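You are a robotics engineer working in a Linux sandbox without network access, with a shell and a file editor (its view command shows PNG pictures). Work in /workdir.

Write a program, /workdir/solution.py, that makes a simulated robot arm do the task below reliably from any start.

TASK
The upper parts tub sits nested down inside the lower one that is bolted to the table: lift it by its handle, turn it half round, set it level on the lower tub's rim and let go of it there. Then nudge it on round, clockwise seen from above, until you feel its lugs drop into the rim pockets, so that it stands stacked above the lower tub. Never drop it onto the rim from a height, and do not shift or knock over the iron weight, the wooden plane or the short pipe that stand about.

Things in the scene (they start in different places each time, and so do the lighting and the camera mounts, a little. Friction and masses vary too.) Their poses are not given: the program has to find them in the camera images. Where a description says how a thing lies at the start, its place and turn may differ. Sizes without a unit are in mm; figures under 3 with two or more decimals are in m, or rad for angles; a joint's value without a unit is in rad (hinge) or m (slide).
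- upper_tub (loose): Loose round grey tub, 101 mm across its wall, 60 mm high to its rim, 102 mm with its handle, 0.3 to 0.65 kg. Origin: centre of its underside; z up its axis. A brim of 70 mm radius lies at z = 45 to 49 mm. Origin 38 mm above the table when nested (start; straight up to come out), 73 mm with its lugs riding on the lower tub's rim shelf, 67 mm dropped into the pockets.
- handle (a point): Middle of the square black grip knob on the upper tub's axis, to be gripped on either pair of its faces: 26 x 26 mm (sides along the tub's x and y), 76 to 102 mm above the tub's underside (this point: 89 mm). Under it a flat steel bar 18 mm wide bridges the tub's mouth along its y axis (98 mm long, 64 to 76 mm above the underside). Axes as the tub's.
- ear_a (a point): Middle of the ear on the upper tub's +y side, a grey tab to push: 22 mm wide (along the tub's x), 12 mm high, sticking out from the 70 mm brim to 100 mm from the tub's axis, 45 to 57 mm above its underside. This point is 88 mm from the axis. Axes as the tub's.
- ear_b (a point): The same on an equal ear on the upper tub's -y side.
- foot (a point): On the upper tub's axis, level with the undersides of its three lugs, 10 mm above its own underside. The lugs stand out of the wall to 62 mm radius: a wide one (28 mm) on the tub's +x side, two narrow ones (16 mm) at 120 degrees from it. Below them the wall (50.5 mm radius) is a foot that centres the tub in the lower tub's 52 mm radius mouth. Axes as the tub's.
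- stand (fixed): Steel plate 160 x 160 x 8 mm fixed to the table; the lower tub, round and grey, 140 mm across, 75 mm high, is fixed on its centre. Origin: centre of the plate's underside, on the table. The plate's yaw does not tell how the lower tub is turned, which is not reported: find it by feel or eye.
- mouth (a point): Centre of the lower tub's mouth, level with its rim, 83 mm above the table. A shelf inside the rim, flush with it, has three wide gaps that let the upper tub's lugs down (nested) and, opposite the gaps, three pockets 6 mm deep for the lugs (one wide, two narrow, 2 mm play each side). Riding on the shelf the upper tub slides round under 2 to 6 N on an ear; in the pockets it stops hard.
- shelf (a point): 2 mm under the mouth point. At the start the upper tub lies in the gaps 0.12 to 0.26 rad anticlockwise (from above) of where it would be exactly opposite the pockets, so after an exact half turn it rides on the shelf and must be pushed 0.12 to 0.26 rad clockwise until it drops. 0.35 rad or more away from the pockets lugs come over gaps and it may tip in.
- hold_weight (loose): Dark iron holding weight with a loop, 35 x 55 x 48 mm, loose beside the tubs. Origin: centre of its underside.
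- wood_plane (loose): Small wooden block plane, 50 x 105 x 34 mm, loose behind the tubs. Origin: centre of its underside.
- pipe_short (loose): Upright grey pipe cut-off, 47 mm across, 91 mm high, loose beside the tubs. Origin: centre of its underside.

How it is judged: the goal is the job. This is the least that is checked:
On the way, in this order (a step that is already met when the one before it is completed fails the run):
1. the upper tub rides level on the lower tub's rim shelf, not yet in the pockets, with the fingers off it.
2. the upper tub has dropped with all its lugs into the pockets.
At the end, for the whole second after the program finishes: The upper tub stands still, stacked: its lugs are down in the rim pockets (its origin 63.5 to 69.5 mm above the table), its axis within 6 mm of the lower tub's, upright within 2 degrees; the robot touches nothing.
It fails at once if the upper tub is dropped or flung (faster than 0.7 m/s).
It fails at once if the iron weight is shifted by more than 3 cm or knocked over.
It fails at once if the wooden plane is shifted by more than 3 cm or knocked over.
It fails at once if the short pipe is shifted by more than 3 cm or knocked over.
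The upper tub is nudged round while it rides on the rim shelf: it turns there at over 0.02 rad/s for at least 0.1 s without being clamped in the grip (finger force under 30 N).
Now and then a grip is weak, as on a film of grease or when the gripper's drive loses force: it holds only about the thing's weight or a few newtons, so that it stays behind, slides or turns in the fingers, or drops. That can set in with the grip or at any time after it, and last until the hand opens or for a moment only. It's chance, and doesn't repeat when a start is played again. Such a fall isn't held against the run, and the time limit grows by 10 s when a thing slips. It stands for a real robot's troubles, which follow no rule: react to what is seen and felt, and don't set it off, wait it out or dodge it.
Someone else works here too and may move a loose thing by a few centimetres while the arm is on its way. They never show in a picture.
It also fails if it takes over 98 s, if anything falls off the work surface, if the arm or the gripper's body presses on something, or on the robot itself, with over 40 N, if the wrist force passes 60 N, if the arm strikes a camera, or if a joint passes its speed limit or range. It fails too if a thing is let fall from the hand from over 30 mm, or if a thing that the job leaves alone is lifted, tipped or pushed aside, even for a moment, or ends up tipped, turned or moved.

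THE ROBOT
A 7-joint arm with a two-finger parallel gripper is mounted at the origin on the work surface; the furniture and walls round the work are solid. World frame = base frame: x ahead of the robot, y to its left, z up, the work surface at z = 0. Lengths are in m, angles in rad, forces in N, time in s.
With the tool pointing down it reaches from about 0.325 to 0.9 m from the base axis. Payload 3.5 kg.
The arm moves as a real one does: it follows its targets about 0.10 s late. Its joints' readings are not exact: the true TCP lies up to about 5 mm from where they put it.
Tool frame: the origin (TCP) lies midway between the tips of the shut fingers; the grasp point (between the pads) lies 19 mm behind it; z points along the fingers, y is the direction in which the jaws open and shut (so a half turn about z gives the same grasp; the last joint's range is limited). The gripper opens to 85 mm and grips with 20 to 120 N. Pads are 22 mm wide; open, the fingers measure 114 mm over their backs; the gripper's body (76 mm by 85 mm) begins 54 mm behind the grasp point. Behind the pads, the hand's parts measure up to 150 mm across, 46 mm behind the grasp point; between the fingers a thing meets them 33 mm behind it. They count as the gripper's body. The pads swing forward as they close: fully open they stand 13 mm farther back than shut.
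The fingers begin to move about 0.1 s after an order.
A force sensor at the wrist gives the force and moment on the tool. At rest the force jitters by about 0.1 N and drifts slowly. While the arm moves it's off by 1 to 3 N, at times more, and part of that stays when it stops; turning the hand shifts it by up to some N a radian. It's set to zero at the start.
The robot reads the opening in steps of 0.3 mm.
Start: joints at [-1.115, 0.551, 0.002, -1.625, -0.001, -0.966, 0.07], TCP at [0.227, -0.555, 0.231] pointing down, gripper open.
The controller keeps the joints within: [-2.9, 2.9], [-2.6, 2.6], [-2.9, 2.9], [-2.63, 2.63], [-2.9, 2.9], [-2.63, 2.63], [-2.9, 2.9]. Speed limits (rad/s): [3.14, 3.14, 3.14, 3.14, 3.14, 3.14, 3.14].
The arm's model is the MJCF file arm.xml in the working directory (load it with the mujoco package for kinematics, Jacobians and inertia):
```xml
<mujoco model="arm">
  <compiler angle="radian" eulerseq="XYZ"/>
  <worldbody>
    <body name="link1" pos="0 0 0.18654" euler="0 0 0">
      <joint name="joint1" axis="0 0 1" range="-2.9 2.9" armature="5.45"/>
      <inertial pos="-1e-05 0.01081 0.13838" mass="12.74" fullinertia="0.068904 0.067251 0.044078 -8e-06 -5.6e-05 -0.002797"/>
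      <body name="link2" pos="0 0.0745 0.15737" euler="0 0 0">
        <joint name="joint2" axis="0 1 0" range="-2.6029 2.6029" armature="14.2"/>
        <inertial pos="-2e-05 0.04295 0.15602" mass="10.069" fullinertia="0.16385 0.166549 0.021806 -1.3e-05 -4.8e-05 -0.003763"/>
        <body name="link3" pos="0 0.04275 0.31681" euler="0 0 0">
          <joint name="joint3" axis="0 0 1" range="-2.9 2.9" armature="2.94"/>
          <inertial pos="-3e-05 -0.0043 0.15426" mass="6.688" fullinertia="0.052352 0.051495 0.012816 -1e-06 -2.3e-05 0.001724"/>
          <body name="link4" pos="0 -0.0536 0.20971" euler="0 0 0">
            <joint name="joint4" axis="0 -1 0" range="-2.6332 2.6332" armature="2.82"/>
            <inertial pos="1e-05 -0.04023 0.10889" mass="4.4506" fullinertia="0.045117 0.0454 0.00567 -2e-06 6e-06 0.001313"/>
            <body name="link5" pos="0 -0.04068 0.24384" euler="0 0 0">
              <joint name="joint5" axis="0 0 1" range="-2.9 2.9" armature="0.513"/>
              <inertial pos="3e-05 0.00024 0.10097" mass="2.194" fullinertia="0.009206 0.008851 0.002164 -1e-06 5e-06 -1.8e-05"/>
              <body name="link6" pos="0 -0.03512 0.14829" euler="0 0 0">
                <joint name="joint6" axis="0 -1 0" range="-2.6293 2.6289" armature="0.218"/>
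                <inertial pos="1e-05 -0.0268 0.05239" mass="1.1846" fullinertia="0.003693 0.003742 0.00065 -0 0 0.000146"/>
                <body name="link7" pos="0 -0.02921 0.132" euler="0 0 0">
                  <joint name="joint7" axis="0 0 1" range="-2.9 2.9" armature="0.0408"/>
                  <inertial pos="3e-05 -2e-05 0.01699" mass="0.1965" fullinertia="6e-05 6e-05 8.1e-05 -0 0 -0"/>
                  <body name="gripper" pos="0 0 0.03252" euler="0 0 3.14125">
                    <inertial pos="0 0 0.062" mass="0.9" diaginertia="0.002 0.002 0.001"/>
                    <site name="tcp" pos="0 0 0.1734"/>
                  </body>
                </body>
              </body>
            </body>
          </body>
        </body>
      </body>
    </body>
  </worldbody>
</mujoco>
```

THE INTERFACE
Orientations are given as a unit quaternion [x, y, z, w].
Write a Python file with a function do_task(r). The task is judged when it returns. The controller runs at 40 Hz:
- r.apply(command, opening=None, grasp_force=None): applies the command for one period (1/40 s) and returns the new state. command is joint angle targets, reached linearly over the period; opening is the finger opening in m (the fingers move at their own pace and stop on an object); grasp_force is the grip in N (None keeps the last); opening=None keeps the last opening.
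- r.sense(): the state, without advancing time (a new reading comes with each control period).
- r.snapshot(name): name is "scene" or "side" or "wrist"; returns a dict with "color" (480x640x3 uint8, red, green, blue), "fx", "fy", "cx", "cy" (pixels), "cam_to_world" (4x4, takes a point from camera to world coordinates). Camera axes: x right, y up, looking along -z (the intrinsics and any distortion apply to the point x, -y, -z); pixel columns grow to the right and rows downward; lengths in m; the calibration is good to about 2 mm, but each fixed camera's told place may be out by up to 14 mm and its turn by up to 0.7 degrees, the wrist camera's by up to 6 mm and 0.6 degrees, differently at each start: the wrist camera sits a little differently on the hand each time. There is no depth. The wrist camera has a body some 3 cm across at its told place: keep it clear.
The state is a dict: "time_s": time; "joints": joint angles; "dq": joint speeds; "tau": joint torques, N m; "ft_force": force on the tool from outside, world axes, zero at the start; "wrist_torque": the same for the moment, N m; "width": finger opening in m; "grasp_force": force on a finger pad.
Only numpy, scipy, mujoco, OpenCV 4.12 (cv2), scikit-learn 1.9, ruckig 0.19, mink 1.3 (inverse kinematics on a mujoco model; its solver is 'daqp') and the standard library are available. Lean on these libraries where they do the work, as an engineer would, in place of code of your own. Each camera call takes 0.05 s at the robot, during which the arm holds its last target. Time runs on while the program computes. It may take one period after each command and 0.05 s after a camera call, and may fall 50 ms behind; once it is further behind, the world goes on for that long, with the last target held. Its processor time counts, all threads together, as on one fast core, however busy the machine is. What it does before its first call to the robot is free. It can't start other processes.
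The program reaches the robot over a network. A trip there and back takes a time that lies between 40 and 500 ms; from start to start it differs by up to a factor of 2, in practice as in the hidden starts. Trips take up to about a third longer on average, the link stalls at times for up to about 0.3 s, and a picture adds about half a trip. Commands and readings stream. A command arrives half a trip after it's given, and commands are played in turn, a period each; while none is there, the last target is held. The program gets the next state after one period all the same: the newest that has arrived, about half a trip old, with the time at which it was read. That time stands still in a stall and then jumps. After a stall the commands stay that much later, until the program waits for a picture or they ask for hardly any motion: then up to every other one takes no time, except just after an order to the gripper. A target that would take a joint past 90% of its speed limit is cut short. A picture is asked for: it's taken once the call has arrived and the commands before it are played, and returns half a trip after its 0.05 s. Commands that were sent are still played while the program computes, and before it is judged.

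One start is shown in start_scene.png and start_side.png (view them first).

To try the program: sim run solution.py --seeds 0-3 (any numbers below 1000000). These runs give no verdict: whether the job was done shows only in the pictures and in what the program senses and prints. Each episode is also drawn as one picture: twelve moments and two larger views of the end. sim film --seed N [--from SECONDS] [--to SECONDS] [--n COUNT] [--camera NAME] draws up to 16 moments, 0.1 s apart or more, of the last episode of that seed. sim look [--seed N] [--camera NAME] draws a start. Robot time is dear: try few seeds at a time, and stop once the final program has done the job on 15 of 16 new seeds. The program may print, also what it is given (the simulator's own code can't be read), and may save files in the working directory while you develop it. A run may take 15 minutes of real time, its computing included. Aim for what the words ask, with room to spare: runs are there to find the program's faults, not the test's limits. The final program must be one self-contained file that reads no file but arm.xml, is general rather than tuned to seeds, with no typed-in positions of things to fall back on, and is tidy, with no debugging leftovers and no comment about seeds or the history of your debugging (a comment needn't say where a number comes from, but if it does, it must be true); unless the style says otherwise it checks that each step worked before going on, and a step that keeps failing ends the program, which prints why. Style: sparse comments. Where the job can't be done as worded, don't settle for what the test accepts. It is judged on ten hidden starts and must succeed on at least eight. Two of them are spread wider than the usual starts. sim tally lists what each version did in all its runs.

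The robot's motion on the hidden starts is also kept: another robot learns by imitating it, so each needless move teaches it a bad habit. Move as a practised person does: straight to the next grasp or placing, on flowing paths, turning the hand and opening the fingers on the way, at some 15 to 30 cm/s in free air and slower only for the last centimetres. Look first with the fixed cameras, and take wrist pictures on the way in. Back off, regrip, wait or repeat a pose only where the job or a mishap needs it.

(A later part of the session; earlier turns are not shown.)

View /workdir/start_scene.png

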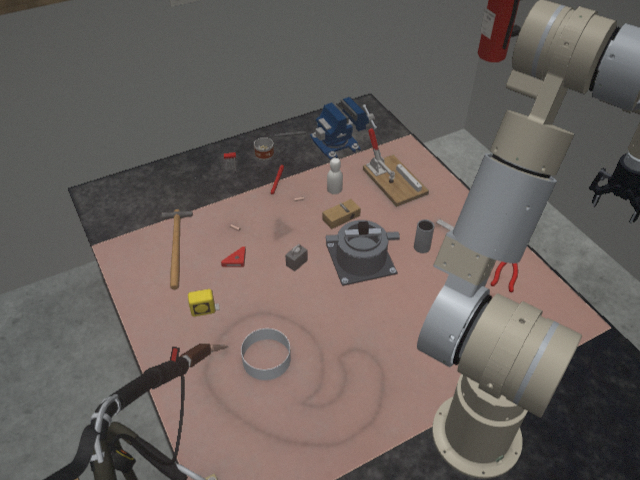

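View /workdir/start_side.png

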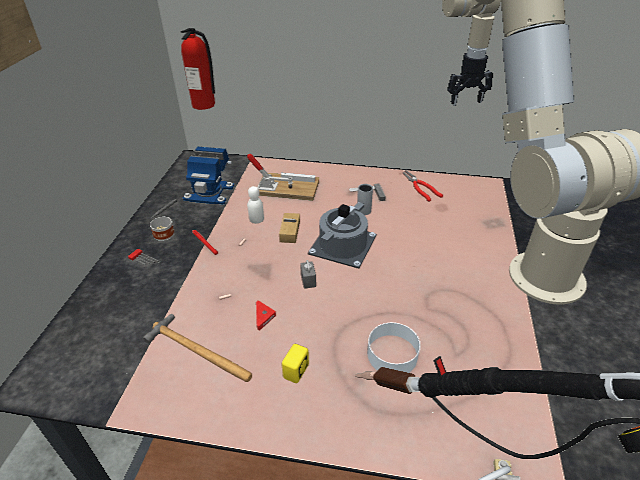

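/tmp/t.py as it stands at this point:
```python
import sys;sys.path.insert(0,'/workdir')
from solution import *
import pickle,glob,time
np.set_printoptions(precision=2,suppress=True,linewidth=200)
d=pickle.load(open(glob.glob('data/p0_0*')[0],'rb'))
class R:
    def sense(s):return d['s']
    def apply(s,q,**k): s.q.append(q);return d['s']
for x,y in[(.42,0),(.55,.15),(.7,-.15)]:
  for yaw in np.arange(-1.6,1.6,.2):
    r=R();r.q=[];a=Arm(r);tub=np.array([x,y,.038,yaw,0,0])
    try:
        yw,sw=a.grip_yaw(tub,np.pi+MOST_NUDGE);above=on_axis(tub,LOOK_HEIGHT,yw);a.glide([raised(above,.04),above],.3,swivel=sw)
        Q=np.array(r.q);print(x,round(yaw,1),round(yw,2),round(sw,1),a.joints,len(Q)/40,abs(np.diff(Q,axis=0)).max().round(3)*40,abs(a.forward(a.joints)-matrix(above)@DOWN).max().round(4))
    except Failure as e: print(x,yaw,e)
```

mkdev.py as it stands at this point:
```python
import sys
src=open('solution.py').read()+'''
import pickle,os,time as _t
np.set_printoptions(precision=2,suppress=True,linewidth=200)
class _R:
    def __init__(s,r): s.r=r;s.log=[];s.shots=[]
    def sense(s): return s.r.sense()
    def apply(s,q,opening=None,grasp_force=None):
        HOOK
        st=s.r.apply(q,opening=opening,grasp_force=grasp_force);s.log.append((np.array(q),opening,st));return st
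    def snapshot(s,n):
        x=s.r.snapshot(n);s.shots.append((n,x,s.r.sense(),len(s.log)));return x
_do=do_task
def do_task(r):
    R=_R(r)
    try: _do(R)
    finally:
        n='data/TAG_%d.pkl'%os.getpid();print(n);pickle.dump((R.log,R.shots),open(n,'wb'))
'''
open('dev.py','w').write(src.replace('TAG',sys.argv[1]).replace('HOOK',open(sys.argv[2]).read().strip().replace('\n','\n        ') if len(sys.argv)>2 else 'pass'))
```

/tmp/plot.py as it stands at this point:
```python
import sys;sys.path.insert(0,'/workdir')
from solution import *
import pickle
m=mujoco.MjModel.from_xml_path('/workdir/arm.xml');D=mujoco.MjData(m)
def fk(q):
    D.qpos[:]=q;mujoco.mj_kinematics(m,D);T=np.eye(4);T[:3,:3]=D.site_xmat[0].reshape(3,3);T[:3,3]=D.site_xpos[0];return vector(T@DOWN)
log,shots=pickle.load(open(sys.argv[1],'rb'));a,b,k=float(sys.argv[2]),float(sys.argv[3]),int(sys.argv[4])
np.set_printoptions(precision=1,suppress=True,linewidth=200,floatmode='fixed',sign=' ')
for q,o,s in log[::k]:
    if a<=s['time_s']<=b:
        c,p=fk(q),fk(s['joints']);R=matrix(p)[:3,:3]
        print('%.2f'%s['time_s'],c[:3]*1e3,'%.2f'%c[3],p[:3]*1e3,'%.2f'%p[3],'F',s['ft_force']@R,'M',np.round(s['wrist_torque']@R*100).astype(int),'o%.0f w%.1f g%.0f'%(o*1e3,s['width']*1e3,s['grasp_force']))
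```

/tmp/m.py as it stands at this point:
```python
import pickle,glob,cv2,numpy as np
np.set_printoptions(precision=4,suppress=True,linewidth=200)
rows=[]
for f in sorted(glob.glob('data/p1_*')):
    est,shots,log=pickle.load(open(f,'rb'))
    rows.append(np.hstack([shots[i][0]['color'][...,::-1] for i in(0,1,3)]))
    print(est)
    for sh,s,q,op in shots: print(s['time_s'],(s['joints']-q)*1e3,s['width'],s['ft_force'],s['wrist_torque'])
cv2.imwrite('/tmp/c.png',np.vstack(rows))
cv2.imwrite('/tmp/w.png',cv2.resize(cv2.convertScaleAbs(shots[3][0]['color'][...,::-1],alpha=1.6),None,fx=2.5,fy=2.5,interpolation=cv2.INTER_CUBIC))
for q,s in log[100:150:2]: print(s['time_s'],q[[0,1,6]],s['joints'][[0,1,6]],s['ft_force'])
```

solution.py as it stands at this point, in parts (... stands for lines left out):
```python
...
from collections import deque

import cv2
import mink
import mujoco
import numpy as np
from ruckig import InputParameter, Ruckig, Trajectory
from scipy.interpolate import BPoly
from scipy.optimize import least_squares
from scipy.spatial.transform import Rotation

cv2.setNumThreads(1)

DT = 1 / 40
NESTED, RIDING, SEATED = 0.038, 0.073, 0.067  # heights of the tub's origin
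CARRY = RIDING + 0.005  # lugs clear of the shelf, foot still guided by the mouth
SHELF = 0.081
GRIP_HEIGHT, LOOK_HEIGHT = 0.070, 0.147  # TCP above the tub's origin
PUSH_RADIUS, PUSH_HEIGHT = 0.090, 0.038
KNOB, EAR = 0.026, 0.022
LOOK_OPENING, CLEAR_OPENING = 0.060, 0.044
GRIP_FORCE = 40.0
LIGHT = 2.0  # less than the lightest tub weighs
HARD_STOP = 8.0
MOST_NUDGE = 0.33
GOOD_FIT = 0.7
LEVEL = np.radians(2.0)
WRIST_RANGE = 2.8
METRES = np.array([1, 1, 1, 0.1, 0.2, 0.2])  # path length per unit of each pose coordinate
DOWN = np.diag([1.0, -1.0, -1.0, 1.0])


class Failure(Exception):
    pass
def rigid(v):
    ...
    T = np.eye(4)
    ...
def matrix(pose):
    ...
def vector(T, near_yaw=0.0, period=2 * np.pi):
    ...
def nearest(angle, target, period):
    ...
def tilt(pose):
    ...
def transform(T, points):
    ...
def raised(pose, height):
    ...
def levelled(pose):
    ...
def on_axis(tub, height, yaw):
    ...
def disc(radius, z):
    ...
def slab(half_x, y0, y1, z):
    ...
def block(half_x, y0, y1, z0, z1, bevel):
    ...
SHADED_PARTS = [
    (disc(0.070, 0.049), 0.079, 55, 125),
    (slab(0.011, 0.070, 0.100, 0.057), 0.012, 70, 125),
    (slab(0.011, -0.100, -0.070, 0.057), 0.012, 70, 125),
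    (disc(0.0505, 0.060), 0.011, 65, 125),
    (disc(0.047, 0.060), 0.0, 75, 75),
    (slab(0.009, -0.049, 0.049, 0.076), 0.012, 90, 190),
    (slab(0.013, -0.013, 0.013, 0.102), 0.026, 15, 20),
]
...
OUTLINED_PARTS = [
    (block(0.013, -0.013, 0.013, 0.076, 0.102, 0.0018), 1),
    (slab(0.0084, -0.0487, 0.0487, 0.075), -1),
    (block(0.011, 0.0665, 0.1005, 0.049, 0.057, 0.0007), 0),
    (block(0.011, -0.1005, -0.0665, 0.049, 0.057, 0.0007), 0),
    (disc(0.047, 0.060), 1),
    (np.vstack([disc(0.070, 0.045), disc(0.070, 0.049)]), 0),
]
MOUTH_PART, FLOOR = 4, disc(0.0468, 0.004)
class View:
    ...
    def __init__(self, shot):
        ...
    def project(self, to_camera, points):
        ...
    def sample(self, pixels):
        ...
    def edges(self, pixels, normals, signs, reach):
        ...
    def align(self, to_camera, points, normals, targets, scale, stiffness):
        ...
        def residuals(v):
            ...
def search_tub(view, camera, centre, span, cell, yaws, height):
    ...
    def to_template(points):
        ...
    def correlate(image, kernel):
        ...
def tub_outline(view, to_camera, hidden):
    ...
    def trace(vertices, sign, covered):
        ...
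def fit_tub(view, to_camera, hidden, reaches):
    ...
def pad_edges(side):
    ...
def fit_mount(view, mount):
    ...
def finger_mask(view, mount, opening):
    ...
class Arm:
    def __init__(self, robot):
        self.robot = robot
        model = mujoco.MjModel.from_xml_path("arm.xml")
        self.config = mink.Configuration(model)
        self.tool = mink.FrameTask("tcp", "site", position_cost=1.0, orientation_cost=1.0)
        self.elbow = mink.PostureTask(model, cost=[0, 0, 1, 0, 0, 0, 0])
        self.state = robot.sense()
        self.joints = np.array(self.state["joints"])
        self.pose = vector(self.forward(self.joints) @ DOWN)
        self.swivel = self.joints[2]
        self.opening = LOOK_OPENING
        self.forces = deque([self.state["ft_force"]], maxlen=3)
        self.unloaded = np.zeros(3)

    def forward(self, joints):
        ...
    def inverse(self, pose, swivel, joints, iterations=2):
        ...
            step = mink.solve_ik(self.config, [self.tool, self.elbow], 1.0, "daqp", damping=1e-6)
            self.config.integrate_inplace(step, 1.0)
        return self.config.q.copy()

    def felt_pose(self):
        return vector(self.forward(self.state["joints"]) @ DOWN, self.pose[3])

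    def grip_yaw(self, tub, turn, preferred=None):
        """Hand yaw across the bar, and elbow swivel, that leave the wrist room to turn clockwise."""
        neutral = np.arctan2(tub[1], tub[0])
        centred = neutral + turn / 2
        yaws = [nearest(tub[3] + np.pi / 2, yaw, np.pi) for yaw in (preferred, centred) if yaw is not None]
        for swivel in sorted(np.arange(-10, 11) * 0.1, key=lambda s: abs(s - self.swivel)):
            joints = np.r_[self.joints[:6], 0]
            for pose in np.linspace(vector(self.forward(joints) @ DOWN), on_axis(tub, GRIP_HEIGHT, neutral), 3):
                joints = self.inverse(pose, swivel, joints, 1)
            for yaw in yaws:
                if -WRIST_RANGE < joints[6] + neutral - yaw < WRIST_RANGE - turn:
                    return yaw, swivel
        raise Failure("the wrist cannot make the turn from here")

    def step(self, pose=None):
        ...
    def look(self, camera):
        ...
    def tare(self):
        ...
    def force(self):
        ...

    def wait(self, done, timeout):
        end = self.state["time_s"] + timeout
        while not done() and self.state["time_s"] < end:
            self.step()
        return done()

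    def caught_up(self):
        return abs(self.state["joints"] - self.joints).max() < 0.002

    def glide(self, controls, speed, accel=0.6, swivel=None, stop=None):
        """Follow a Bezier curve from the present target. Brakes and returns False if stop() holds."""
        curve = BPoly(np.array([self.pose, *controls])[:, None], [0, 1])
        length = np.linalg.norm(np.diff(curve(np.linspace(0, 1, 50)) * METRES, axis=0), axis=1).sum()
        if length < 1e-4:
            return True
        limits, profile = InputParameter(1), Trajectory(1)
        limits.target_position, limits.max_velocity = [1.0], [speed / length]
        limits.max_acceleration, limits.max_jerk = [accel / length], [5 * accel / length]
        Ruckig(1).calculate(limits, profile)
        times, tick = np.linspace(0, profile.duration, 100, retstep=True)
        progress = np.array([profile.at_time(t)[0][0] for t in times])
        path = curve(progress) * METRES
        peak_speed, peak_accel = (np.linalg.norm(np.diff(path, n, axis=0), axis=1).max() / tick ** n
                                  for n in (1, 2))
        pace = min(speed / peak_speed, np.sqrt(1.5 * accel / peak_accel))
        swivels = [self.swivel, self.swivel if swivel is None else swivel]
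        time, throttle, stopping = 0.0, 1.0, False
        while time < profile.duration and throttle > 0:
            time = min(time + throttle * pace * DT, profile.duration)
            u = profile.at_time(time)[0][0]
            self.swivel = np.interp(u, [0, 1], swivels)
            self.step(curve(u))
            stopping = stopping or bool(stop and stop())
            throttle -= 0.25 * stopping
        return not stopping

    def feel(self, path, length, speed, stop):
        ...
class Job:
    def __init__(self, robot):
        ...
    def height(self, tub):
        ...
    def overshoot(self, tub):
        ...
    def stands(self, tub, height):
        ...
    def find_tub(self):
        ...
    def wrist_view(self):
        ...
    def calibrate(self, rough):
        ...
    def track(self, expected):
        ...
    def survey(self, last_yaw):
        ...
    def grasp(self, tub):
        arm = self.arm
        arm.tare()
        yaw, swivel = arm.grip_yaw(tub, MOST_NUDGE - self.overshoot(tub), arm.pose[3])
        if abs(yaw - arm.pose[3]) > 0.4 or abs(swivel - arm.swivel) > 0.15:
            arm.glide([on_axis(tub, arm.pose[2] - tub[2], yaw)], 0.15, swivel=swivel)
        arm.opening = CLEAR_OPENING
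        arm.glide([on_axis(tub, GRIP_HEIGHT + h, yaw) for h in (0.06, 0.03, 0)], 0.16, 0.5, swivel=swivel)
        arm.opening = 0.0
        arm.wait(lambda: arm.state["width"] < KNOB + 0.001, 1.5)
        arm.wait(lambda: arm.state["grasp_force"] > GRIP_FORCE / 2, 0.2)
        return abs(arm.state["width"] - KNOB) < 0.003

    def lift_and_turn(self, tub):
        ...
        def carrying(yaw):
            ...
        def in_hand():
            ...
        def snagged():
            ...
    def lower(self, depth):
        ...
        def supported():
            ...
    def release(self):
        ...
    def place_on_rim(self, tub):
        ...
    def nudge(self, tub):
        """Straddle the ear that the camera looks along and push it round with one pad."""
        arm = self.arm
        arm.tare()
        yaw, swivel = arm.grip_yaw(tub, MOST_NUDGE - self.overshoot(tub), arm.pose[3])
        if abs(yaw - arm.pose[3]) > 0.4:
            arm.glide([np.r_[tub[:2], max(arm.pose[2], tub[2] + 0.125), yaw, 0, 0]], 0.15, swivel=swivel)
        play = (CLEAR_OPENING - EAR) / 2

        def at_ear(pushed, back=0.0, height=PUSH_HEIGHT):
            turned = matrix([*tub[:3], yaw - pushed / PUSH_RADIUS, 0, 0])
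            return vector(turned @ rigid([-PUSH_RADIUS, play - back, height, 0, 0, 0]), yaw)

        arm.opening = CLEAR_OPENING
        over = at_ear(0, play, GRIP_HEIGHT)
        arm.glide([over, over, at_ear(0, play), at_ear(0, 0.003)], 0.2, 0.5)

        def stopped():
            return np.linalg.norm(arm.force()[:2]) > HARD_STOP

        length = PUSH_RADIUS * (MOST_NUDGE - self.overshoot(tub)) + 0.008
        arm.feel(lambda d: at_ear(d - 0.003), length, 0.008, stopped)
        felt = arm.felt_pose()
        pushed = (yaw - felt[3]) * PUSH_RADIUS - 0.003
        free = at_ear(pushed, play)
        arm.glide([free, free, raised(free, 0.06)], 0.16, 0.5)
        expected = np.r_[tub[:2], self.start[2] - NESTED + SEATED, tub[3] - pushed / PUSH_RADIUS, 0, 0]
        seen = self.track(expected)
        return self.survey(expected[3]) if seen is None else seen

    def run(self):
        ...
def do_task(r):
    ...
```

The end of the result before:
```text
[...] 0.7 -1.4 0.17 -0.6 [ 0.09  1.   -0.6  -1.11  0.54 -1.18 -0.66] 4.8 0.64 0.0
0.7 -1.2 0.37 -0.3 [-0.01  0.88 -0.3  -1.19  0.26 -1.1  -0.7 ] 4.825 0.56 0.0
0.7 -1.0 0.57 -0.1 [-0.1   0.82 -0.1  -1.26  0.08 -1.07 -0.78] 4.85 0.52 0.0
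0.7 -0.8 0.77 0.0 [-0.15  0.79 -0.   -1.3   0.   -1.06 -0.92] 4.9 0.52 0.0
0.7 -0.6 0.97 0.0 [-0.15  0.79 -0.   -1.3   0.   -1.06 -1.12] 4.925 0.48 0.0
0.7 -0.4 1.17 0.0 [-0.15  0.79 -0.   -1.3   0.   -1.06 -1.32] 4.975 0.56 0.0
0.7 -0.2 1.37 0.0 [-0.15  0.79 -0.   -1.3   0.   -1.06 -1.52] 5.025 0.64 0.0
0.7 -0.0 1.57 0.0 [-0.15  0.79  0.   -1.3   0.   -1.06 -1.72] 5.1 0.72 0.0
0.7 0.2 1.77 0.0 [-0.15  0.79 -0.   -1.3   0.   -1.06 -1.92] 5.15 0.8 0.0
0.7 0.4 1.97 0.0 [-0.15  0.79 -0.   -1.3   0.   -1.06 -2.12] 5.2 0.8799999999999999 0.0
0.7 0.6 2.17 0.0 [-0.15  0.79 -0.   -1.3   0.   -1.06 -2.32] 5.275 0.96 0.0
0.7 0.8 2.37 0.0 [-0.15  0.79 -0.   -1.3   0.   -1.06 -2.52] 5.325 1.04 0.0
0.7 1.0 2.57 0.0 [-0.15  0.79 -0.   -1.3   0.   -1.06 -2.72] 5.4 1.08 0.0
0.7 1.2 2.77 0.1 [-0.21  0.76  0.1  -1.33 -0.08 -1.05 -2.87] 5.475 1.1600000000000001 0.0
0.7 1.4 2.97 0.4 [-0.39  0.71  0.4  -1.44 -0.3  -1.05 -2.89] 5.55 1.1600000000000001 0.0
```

```bash
cd /workdir; python - <<'E'
s=open('solution.py').read()
a=s.index('        length = np.linalg.norm(np.diff(curve');b=s.index('            self.swivel = np.interp(u')
s=s[:a]+'''        grid = np.linspace(0, 1, 200)
        first, second = (curve(grid, n) * METRES for n in (1, 2))
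        rate = (first ** 2).sum(1) + 1e-12
        bend = np.linalg.norm(second - first * ((first * second).sum(1) / rate)[:, None], axis=1)
        # Bends count as extra length, which slows the hand in them.
        arc = cumulative_trapezoid(np.sqrt(rate + bend * speed ** 2 / accel), grid, initial=0)
        limits, profile = InputParameter(1), Trajectory(1)
        limits.target_position, limits.max_velocity = [arc[-1]], [speed]
        limits.max_acceleration, limits.max_jerk = [accel], [5 * accel]
        Ruckig(1).calculate(limits, profile)
        swivels = [self.swivel, self.swivel if swivel is None else swivel]
        time, throttle, stopping = 0.0, 1.0, False
        while time < profile.duration and throttle > 0:
            time = min(time + throttle * DT, profile.duration)
            u = np.interp(profile.at_time(time)[0][0], arc, grid)
'''+s[b:]
s=s.replace('from scipy.interpolate','from scipy.integrate import cumulative_trapezoid\nfrom scipy.interpolate')
a=s.index('    def grip_yaw');b=s.index('    def step(')
s=s[:a]+'''    def grip_yaw(self, tub, turn):
        """Hand yaw across the bar, and elbow swivel, that leave the wrist room to turn clockwise."""
        bearing = np.arctan2(tub[1], tub[0])
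        middle = nearest(tub[3] + np.pi / 2, bearing, np.pi)
        options = [(middle + k * np.pi, swivel) for k in (-1, 0, 1) for swivel in np.arange(-10, 11) * 0.1]
        options.sort(key=lambda o: abs(o[1] - self.swivel) + 0.2 * abs(o[0] - self.pose[3]))
        joints = np.r_[bearing, self.joints[1:6], 0]
        for yaw, swivel in options:
            if -WRIST_RANGE - 0.7 < bearing - yaw < WRIST_RANGE + 0.7 - turn:
                joints = self.inverse(on_axis(tub, GRIP_HEIGHT, bearing), swivel, joints, 4)
                if -WRIST_RANGE < joints[6] + bearing - yaw < WRIST_RANGE - turn:
                    return yaw, swivel
        raise Failure("the wrist cannot make the turn from here")

'''+s[b:]
s=s.replace("        self.config = mink.Conf","        model.jnt_range *= 0.985\n        self.config = mink.Conf")
s=s.replace("WRIST_RANGE = 2.8","WRIST_RANGE = 2.72")
s=s.replace('''        yaw, swivel = arm.grip_yaw(tub, MOST_NUDGE - self.overshoot(tub), arm.pose[3])
        if abs(yaw - arm.pose[3]) > 0.4 or''','''        yaw, swivel = arm.grip_yaw(tub, MOST_NUDGE - self.overshoot(tub))
        if abs(yaw - arm.pose[3]) > 0.4 or''')
s=s.replace('''        yaw, swivel = arm.grip_yaw(tub, MOST_NUDGE - self.overshoot(tub), arm.pose[3])''','''        yaw, swivel = arm.grip_yaw(tub, MOST_NUDGE - self.overshoot(tub))''')
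s=s.replace("at_ear(0, 0.003)], 0.2, 0.5)","at_ear(0, 0.003)], 0.2, 0.5, swivel=swivel)")
s=s.replace('''    def caught_up(self):
        return abs(self.state["joints"] - self.joints).max() < 0.002

''','')
open('solution.py','w').write(s)
E
export OMP_NUM_THREADS=1; python /tmp/t.py | awk 'NR%16<7'; python mkdev.py b; sim run dev.py --seeds 1-4
```

```text
0.42 -1.6 3.11 0.3 [-0.14  0.29  0.3  -2.24 -0.15 -0.63 -2.85] 3.35 1.36 0.0
0.42 -1.4 3.31 0.1 [ 0.16  0.36  0.11 -2.28 -0.19 -0.51 -2.86] 3.4 1.48 0.0501
0.42 -1.2 0.37 -0.4 [ 0.39  0.49 -0.4  -2.02  0.29 -0.69 -0.56] 2.975 0.8400000000000001 0.0
0.42 -1.0 0.57 -0.3 [ 0.32  0.45 -0.3  -2.05  0.21 -0.67 -0.68] 2.975 0.8 0.0
0.42 -0.8 0.77 -0.1 [ 0.18  0.38 -0.1  -2.11  0.06 -0.65 -0.74] 3.0 0.72 0.0
0.42 -0.6 0.97 0.0 [ 0.1   0.36 -0.   -2.14  0.   -0.64 -0.87] 3.025 0.68 0.0
0.42 1.4 2.97 0.2 [-0.06  0.31  0.2  -2.21 -0.1  -0.63 -2.76] 3.325 1.36 0.0
0.55 -1.6 3.11 0.1 [ 0.27  0.54  0.1  -1.79 -0.07 -0.82 -2.71] 3.875 1.04 0.0
0.55 -1.4 3.31 0.3 [ 0.13  0.5   0.3  -1.86 -0.2  -0.81 -2.78] 3.9 1.08 0.0
0.55 -1.2 3.51 0.3 [ 0.18  0.51  0.31 -1.9  -0.26 -0.76 -2.86] 3.95 1.12 0.0254
0.55 -1.0 0.57 -0.6 [ 0.68  0.79 -0.6  -1.56  0.52 -0.95 -0.66] 3.575 0.8 0.0
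0.55 -0.8 0.77 -0.4 [ 0.58  0.7  -0.4  -1.62  0.33 -0.89 -0.71] 3.6 0.76 0.0
0.55 -0.6 0.97 -0.2 [ 0.47  0.62 -0.2  -1.69  0.16 -0.85 -0.77] 3.6 0.68 0.0
0.55 1.4 2.97 0.0 [ 0.34  0.56 -0.   -1.76  0.   -0.82 -2.63] 3.85 1.0 0.0
0.7 -1.6 the wrist cannot make the turn from here
0.7 -1.4 0.17 -0.7 [ 0.11  1.05 -0.7  -1.08  0.64 -1.21 -0.71] 3.05 0.64 0.0
0.7 -1.2 0.37 -0.4 [ 0.03  0.92 -0.4  -1.16  0.35 -1.12 -0.75] 3.075 0.6 0.0
0.7 -1.0 0.57 -0.1 [-0.1   0.82 -0.1  -1.26  0.08 -1.07 -0.78] 3.1 0.52 0.0
0.7 -0.8 0.77 0.0 [-0.15  0.79 -0.   -1.3   0.   -1.06 -0.92] 3.1 0.52 0.0
0.7 -0.6 0.97 0.0 [-0.15  0.79 -0.   -1.3   0.   -1.06 -1.12] 3.125 0.6 0.0
0.7 1.4 2.97 0.6 [-0.51  0.7   0.6  -1.51 -0.43 -1.07 -2.78] 3.425 1.1600000000000001 0.0
seed 1: ran (20.2 s, 0.23 s of it while the program computed)
  peaks (forces smoothed over 0.04 s; joint_speed as a share of its limit): {'wrist_N': 15.78, 'joint_speed': 0.54}
  printed:
    coarse [(0.64, array([0.56, 0.04, 0.26])), (0.64, array([0.56, 0.03, 0.26]))]
    mount 5.0083 0.94 1.0 [1.61 4.67 1.09] [565.37  30.41  36.2  157.14  -0.     0.03]
    track 8.1333 0.92 [-0.07  0.08  0.67 -2.42 -0.06  3.49] [ 0.42  0.06 -5.  ]
    track 12.2833 0.89 [  0.34  -0.15   0.85  -2.78  -1.52 -11.81] [ 1.56 -2.89 -0.12]
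    track 18.7833 0.98 [  0.48   0.33   0.71 -18.7   -3.33 -12.47] [-0.4  -0.03 -0.28]
    The tub is stacked.
    data/b_1418.pkl
seed 2: ran (19.17 s, 0.16 s of it while the program computed)
  peaks (forces smoothed over 0.04 s; joint_speed as a share of its limit): {'wrist_N': 15.73, 'joint_speed': 0.57}
  printed:
    coarse [(0.65, array([ 0.51,  0.01, -0.52])), (0.58, array([ 0.54,  0.01, -0.52]))]
    mount 4.6917 0.88 1.0 [ 4.52  0.49 -0.32] [ 526.23  -19.88   36.49 -503.06   -0.     -0.01]
    track 7.7667 0.88 [-0.46 -0.15  0.11 -3.58  1.02 -0.25] [ 0.88 -0.52 -6.83]
    track 11.9167 0.87 [  1.09  -0.36   0.4   -3.88  -5.29 -15.93] [ 0.2  -1.39 -0.16]
    track 17.725 0.98 [  0.6    0.61  -0.11 -30.84  -5.45 -12.99] [-0.41  0.04 -0.49]
    The tub is stacked.
    data/b_1415.pkl
seed 3: ran (20.16 s, 0.19 s of it while the program computed)
  peaks (forces smoothed over 0.04 s; joint_speed as a share of its limit): {'wrist_N': 19.59, 'joint_speed': 0.54}
  printed:
    coarse [(0.6, array([0.46, 0.01, 0.  ])), (0.56, array([ 0.46, -0.01,  0.  ]))]
    mount 4.7083 0.87 1.0 [-1.14  0.03  2.67] [ 460.37    3.78   35.49 -152.46    0.01   -0.01]
    track 7.8 0.85 [-0.34  0.09  0.68 -4.12  2.99  4.31] [ 0.27 -0.19 -5.45]
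    track 12.0167 0.85 [  0.41  -0.13   1.14  -4.16  -4.09 -13.25] [ 0.91  0.28 -0.48]
    track 18.75 0.96 [  0.68   0.02   0.55 -23.97  -5.77 -14.01] [ 0.22 -0.05 -0.07]
    The tub is stacked.
    data/b_1416.pkl
seed 4: ran (20.66 s, 0.23 s of it while the program computed)
  peaks (forces smoothed over 0.04 s; joint_speed as a share of its limit): {'wrist_N': 17.02, 'joint_speed': 0.55}
  printed:
    coarse [(0.59, array([ 0.56,  0.04, -0.26])), (0.56, array([ 0.57,  0.05, -0.26]))]
    mount 5.275 0.86 1.0 [-1.88  0.75 -4.43] [ 575.46   42.46   36.01 -402.67    0.     -0.01]
    track 8.4667 0.86 [-0.51  0.25  0.77 -2.21  3.5   1.9 ] [ 0.02  0.17 -6.06]
    track 12.75 0.8 [  0.53  -0.2    0.93  -1.81  -5.02 -10.66] [-2.25  0.43 -0.01]
    track 19.2 0.95 [  0.63   0.09   0.37 -24.07  -5.94 -12.21] [ 0.13 -0.07 -0.22]
    The tub is stacked.
    data/b_1420.pkl
seed 1 drawn, picture: /workdir/pics/film_17_1.png
seed 2 drawn, picture: /workdir/pics/film_17_2.png
seed 3 drawn, picture: /workdir/pics/film_17_3.png
seed 4 drawn, picture: /workdir/pics/film_17_4.png
4 run
```

```bash
cd /workdir; cat > /tmp/g.py <<'E'
import sys;sys.path.insert(0,'/workdir')
from solution import *
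import pickle,glob
m=mujoco.MjModel.from_xml_path('/workdir/arm.xml');D=mujoco.MjData(m)
def fk(q):
    D.qpos[:]=q;mujoco.mj_kinematics(m,D);T=np.eye(4);T[:3,:3]=D.site_xmat[0].reshape(3,3);T[:3,3]=D.site_xpos[0];return vector(T@DOWN)
rows=[];t0,t1=float(sys.argv[1]),float(sys.argv[2])
for f in sys.argv[3:]:
    log,shots=pickle.load(open(f,'rb'));t=np.array([s['time_s'] for q,o,s in log]);P=np.array([fk(s['joints']) for q,o,s in log]);P[:,3]=np.unwrap(P[:,3])
    F=np.array([s['ft_force']@matrix(p)[:3,:3] for (q,o,s),p in zip(log,P)]);M=np.array([s['wrist_torque']@matrix(p)[:3,:3] for (q,o,s),p in zip(log,P)])
    V=np.linalg.norm(np.gradient(P[:,:3],axis=0),axis=1)*40
    im=np.full((400,1900,3),255,'u1');X=(t-t0)/(t1-t0)*1900
    for v in range(-20,21,5): cv2.line(im,(0,200-v*10),(1900,200-v*10),(200,200,200) if v else (0,0,0))
    for v in range(int(t0),int(t1)+1): x=int((v-t0)/(t1-t0)*1900);cv2.line(im,(x,0),(x,400),(220,220,220));cv2.putText(im,str(v),(x,395),0,.5,(0,0,0))
    for y,c in[(F[:,0],(0,0,255)),(F[:,1],(0,160,0)),(F[:,2],(255,0,0)),(M[:,0]*5,(0,200,200)),(M[:,2]*10,(200,0,200)),((P[:,2]-.1)*200,(120,120,120)),(P[:,3]*5,(200,200,0)),(V*50-20,(0,0,0)),(np.array([s['grasp_force'] for q,o,s in log])/4,(0,120,255))]:
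        cv2.polylines(im,[np.c_[X,200-y*10].astype('i4')],False,c,1,cv2.LINE_AA)
    cv2.putText(im,f,(5,15),0,.5,(0,0,0));rows.append(im)
cv2.imwrite('/tmp/c.png',np.vstack(rows))
E
python /tmp/g.py 4 21 data/b_*
```

View /tmp/c.png

```bash
cd /workdir; sim film --seed 3 --from 11.5 --to 19 --n 16 --camera wrist
```

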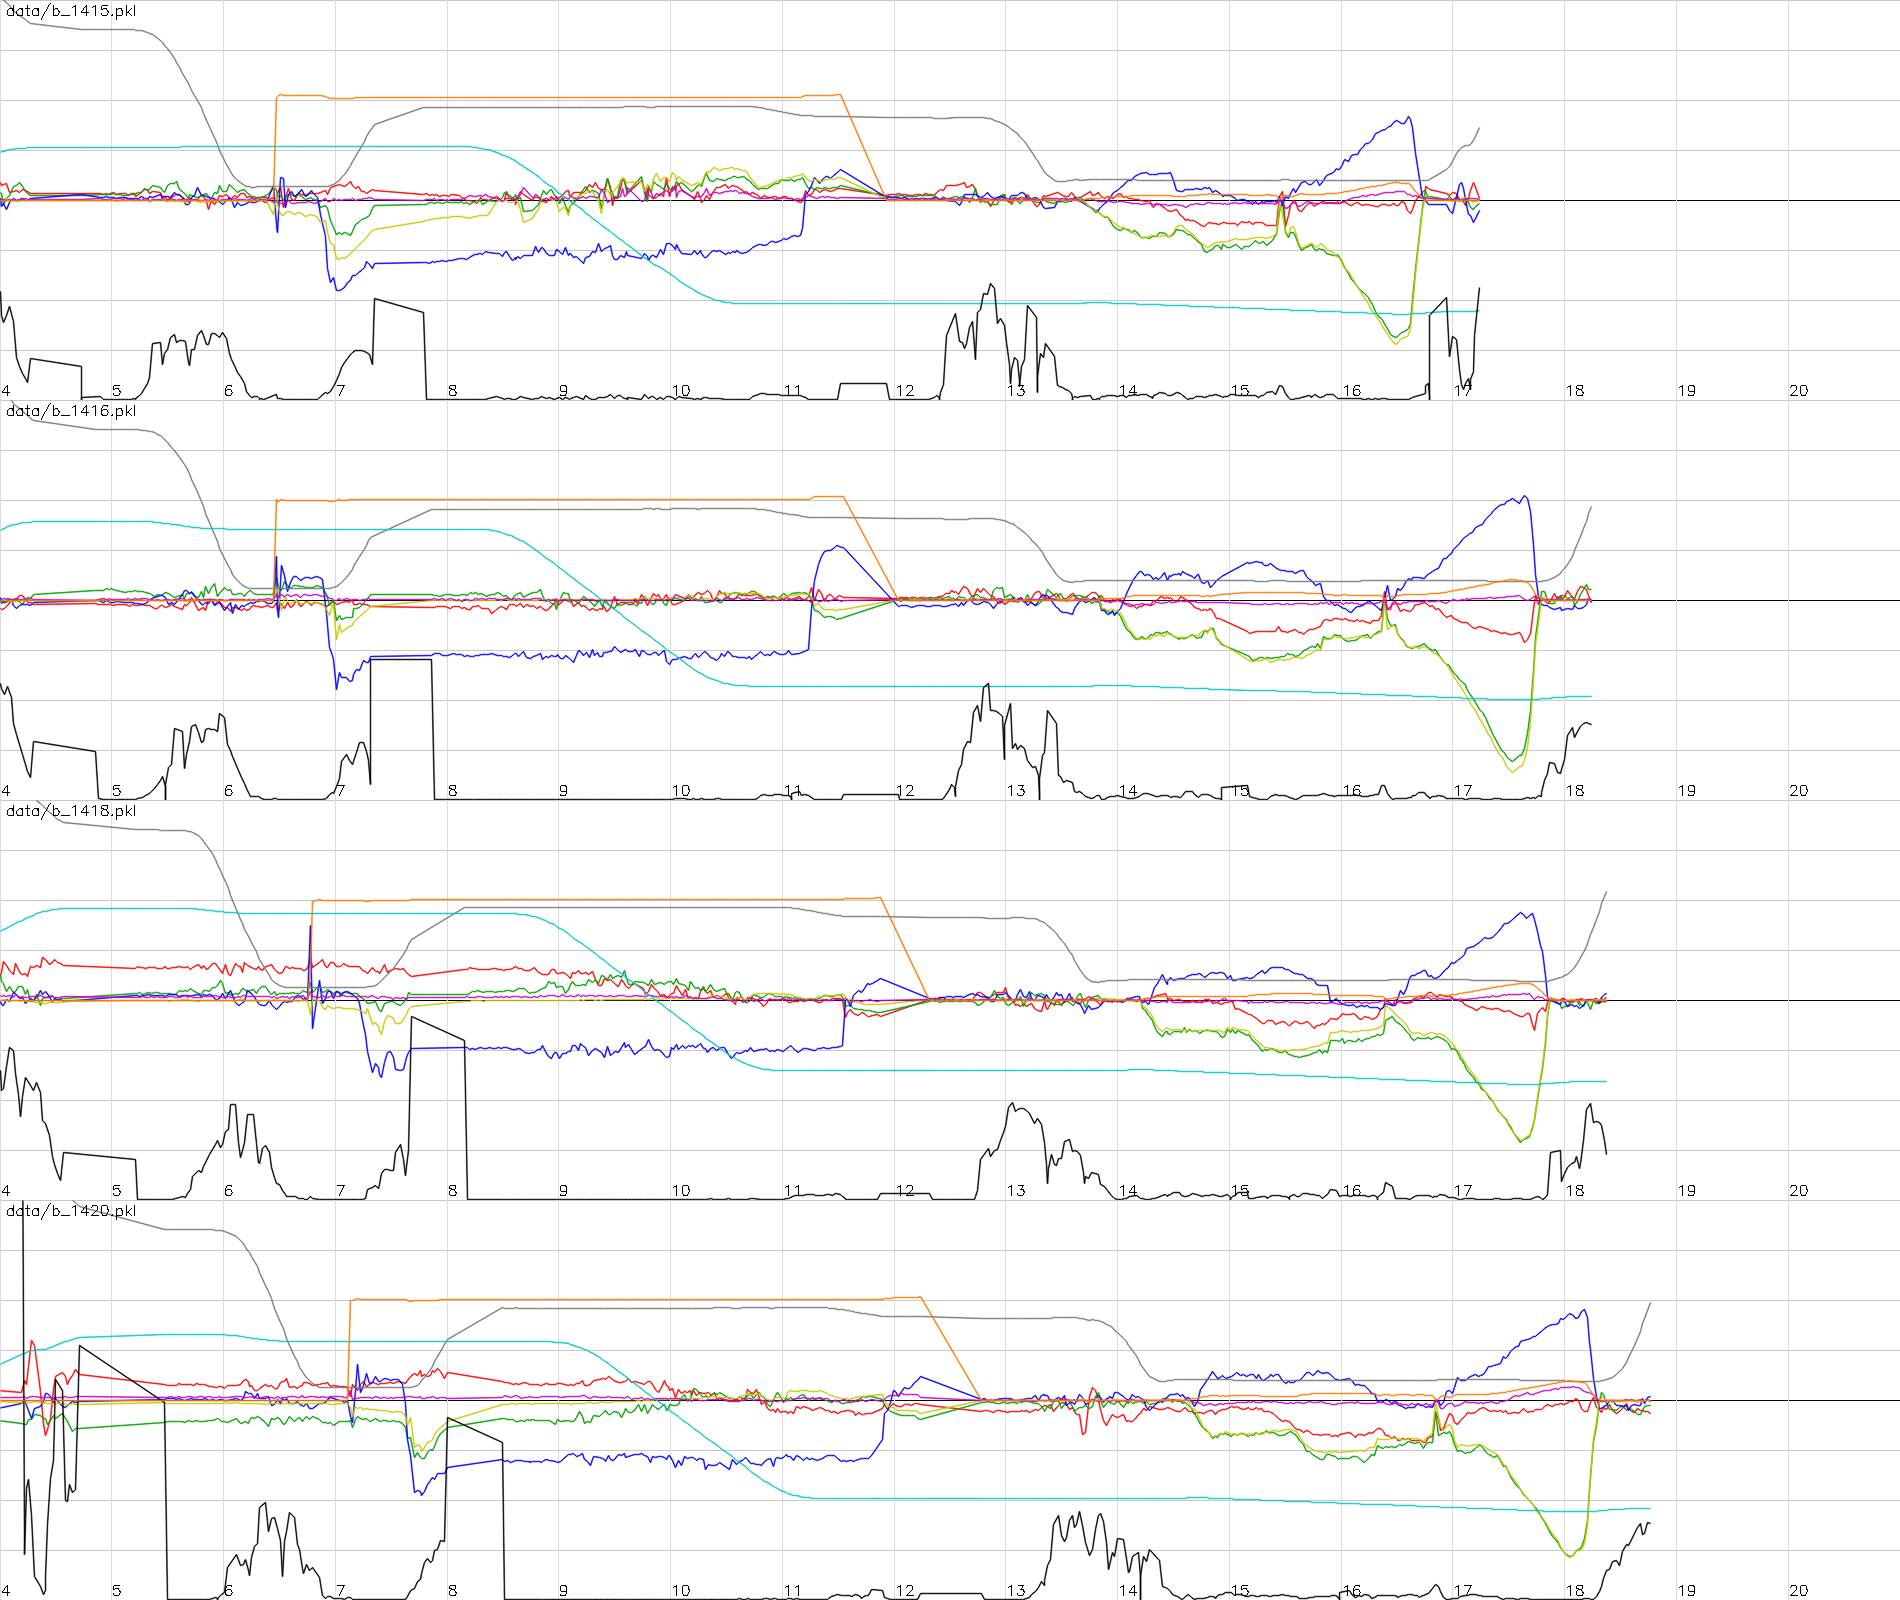

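```text
picture: /workdir/pics/part_0_3.png
```

View /workdir/pics/part_0_3.png

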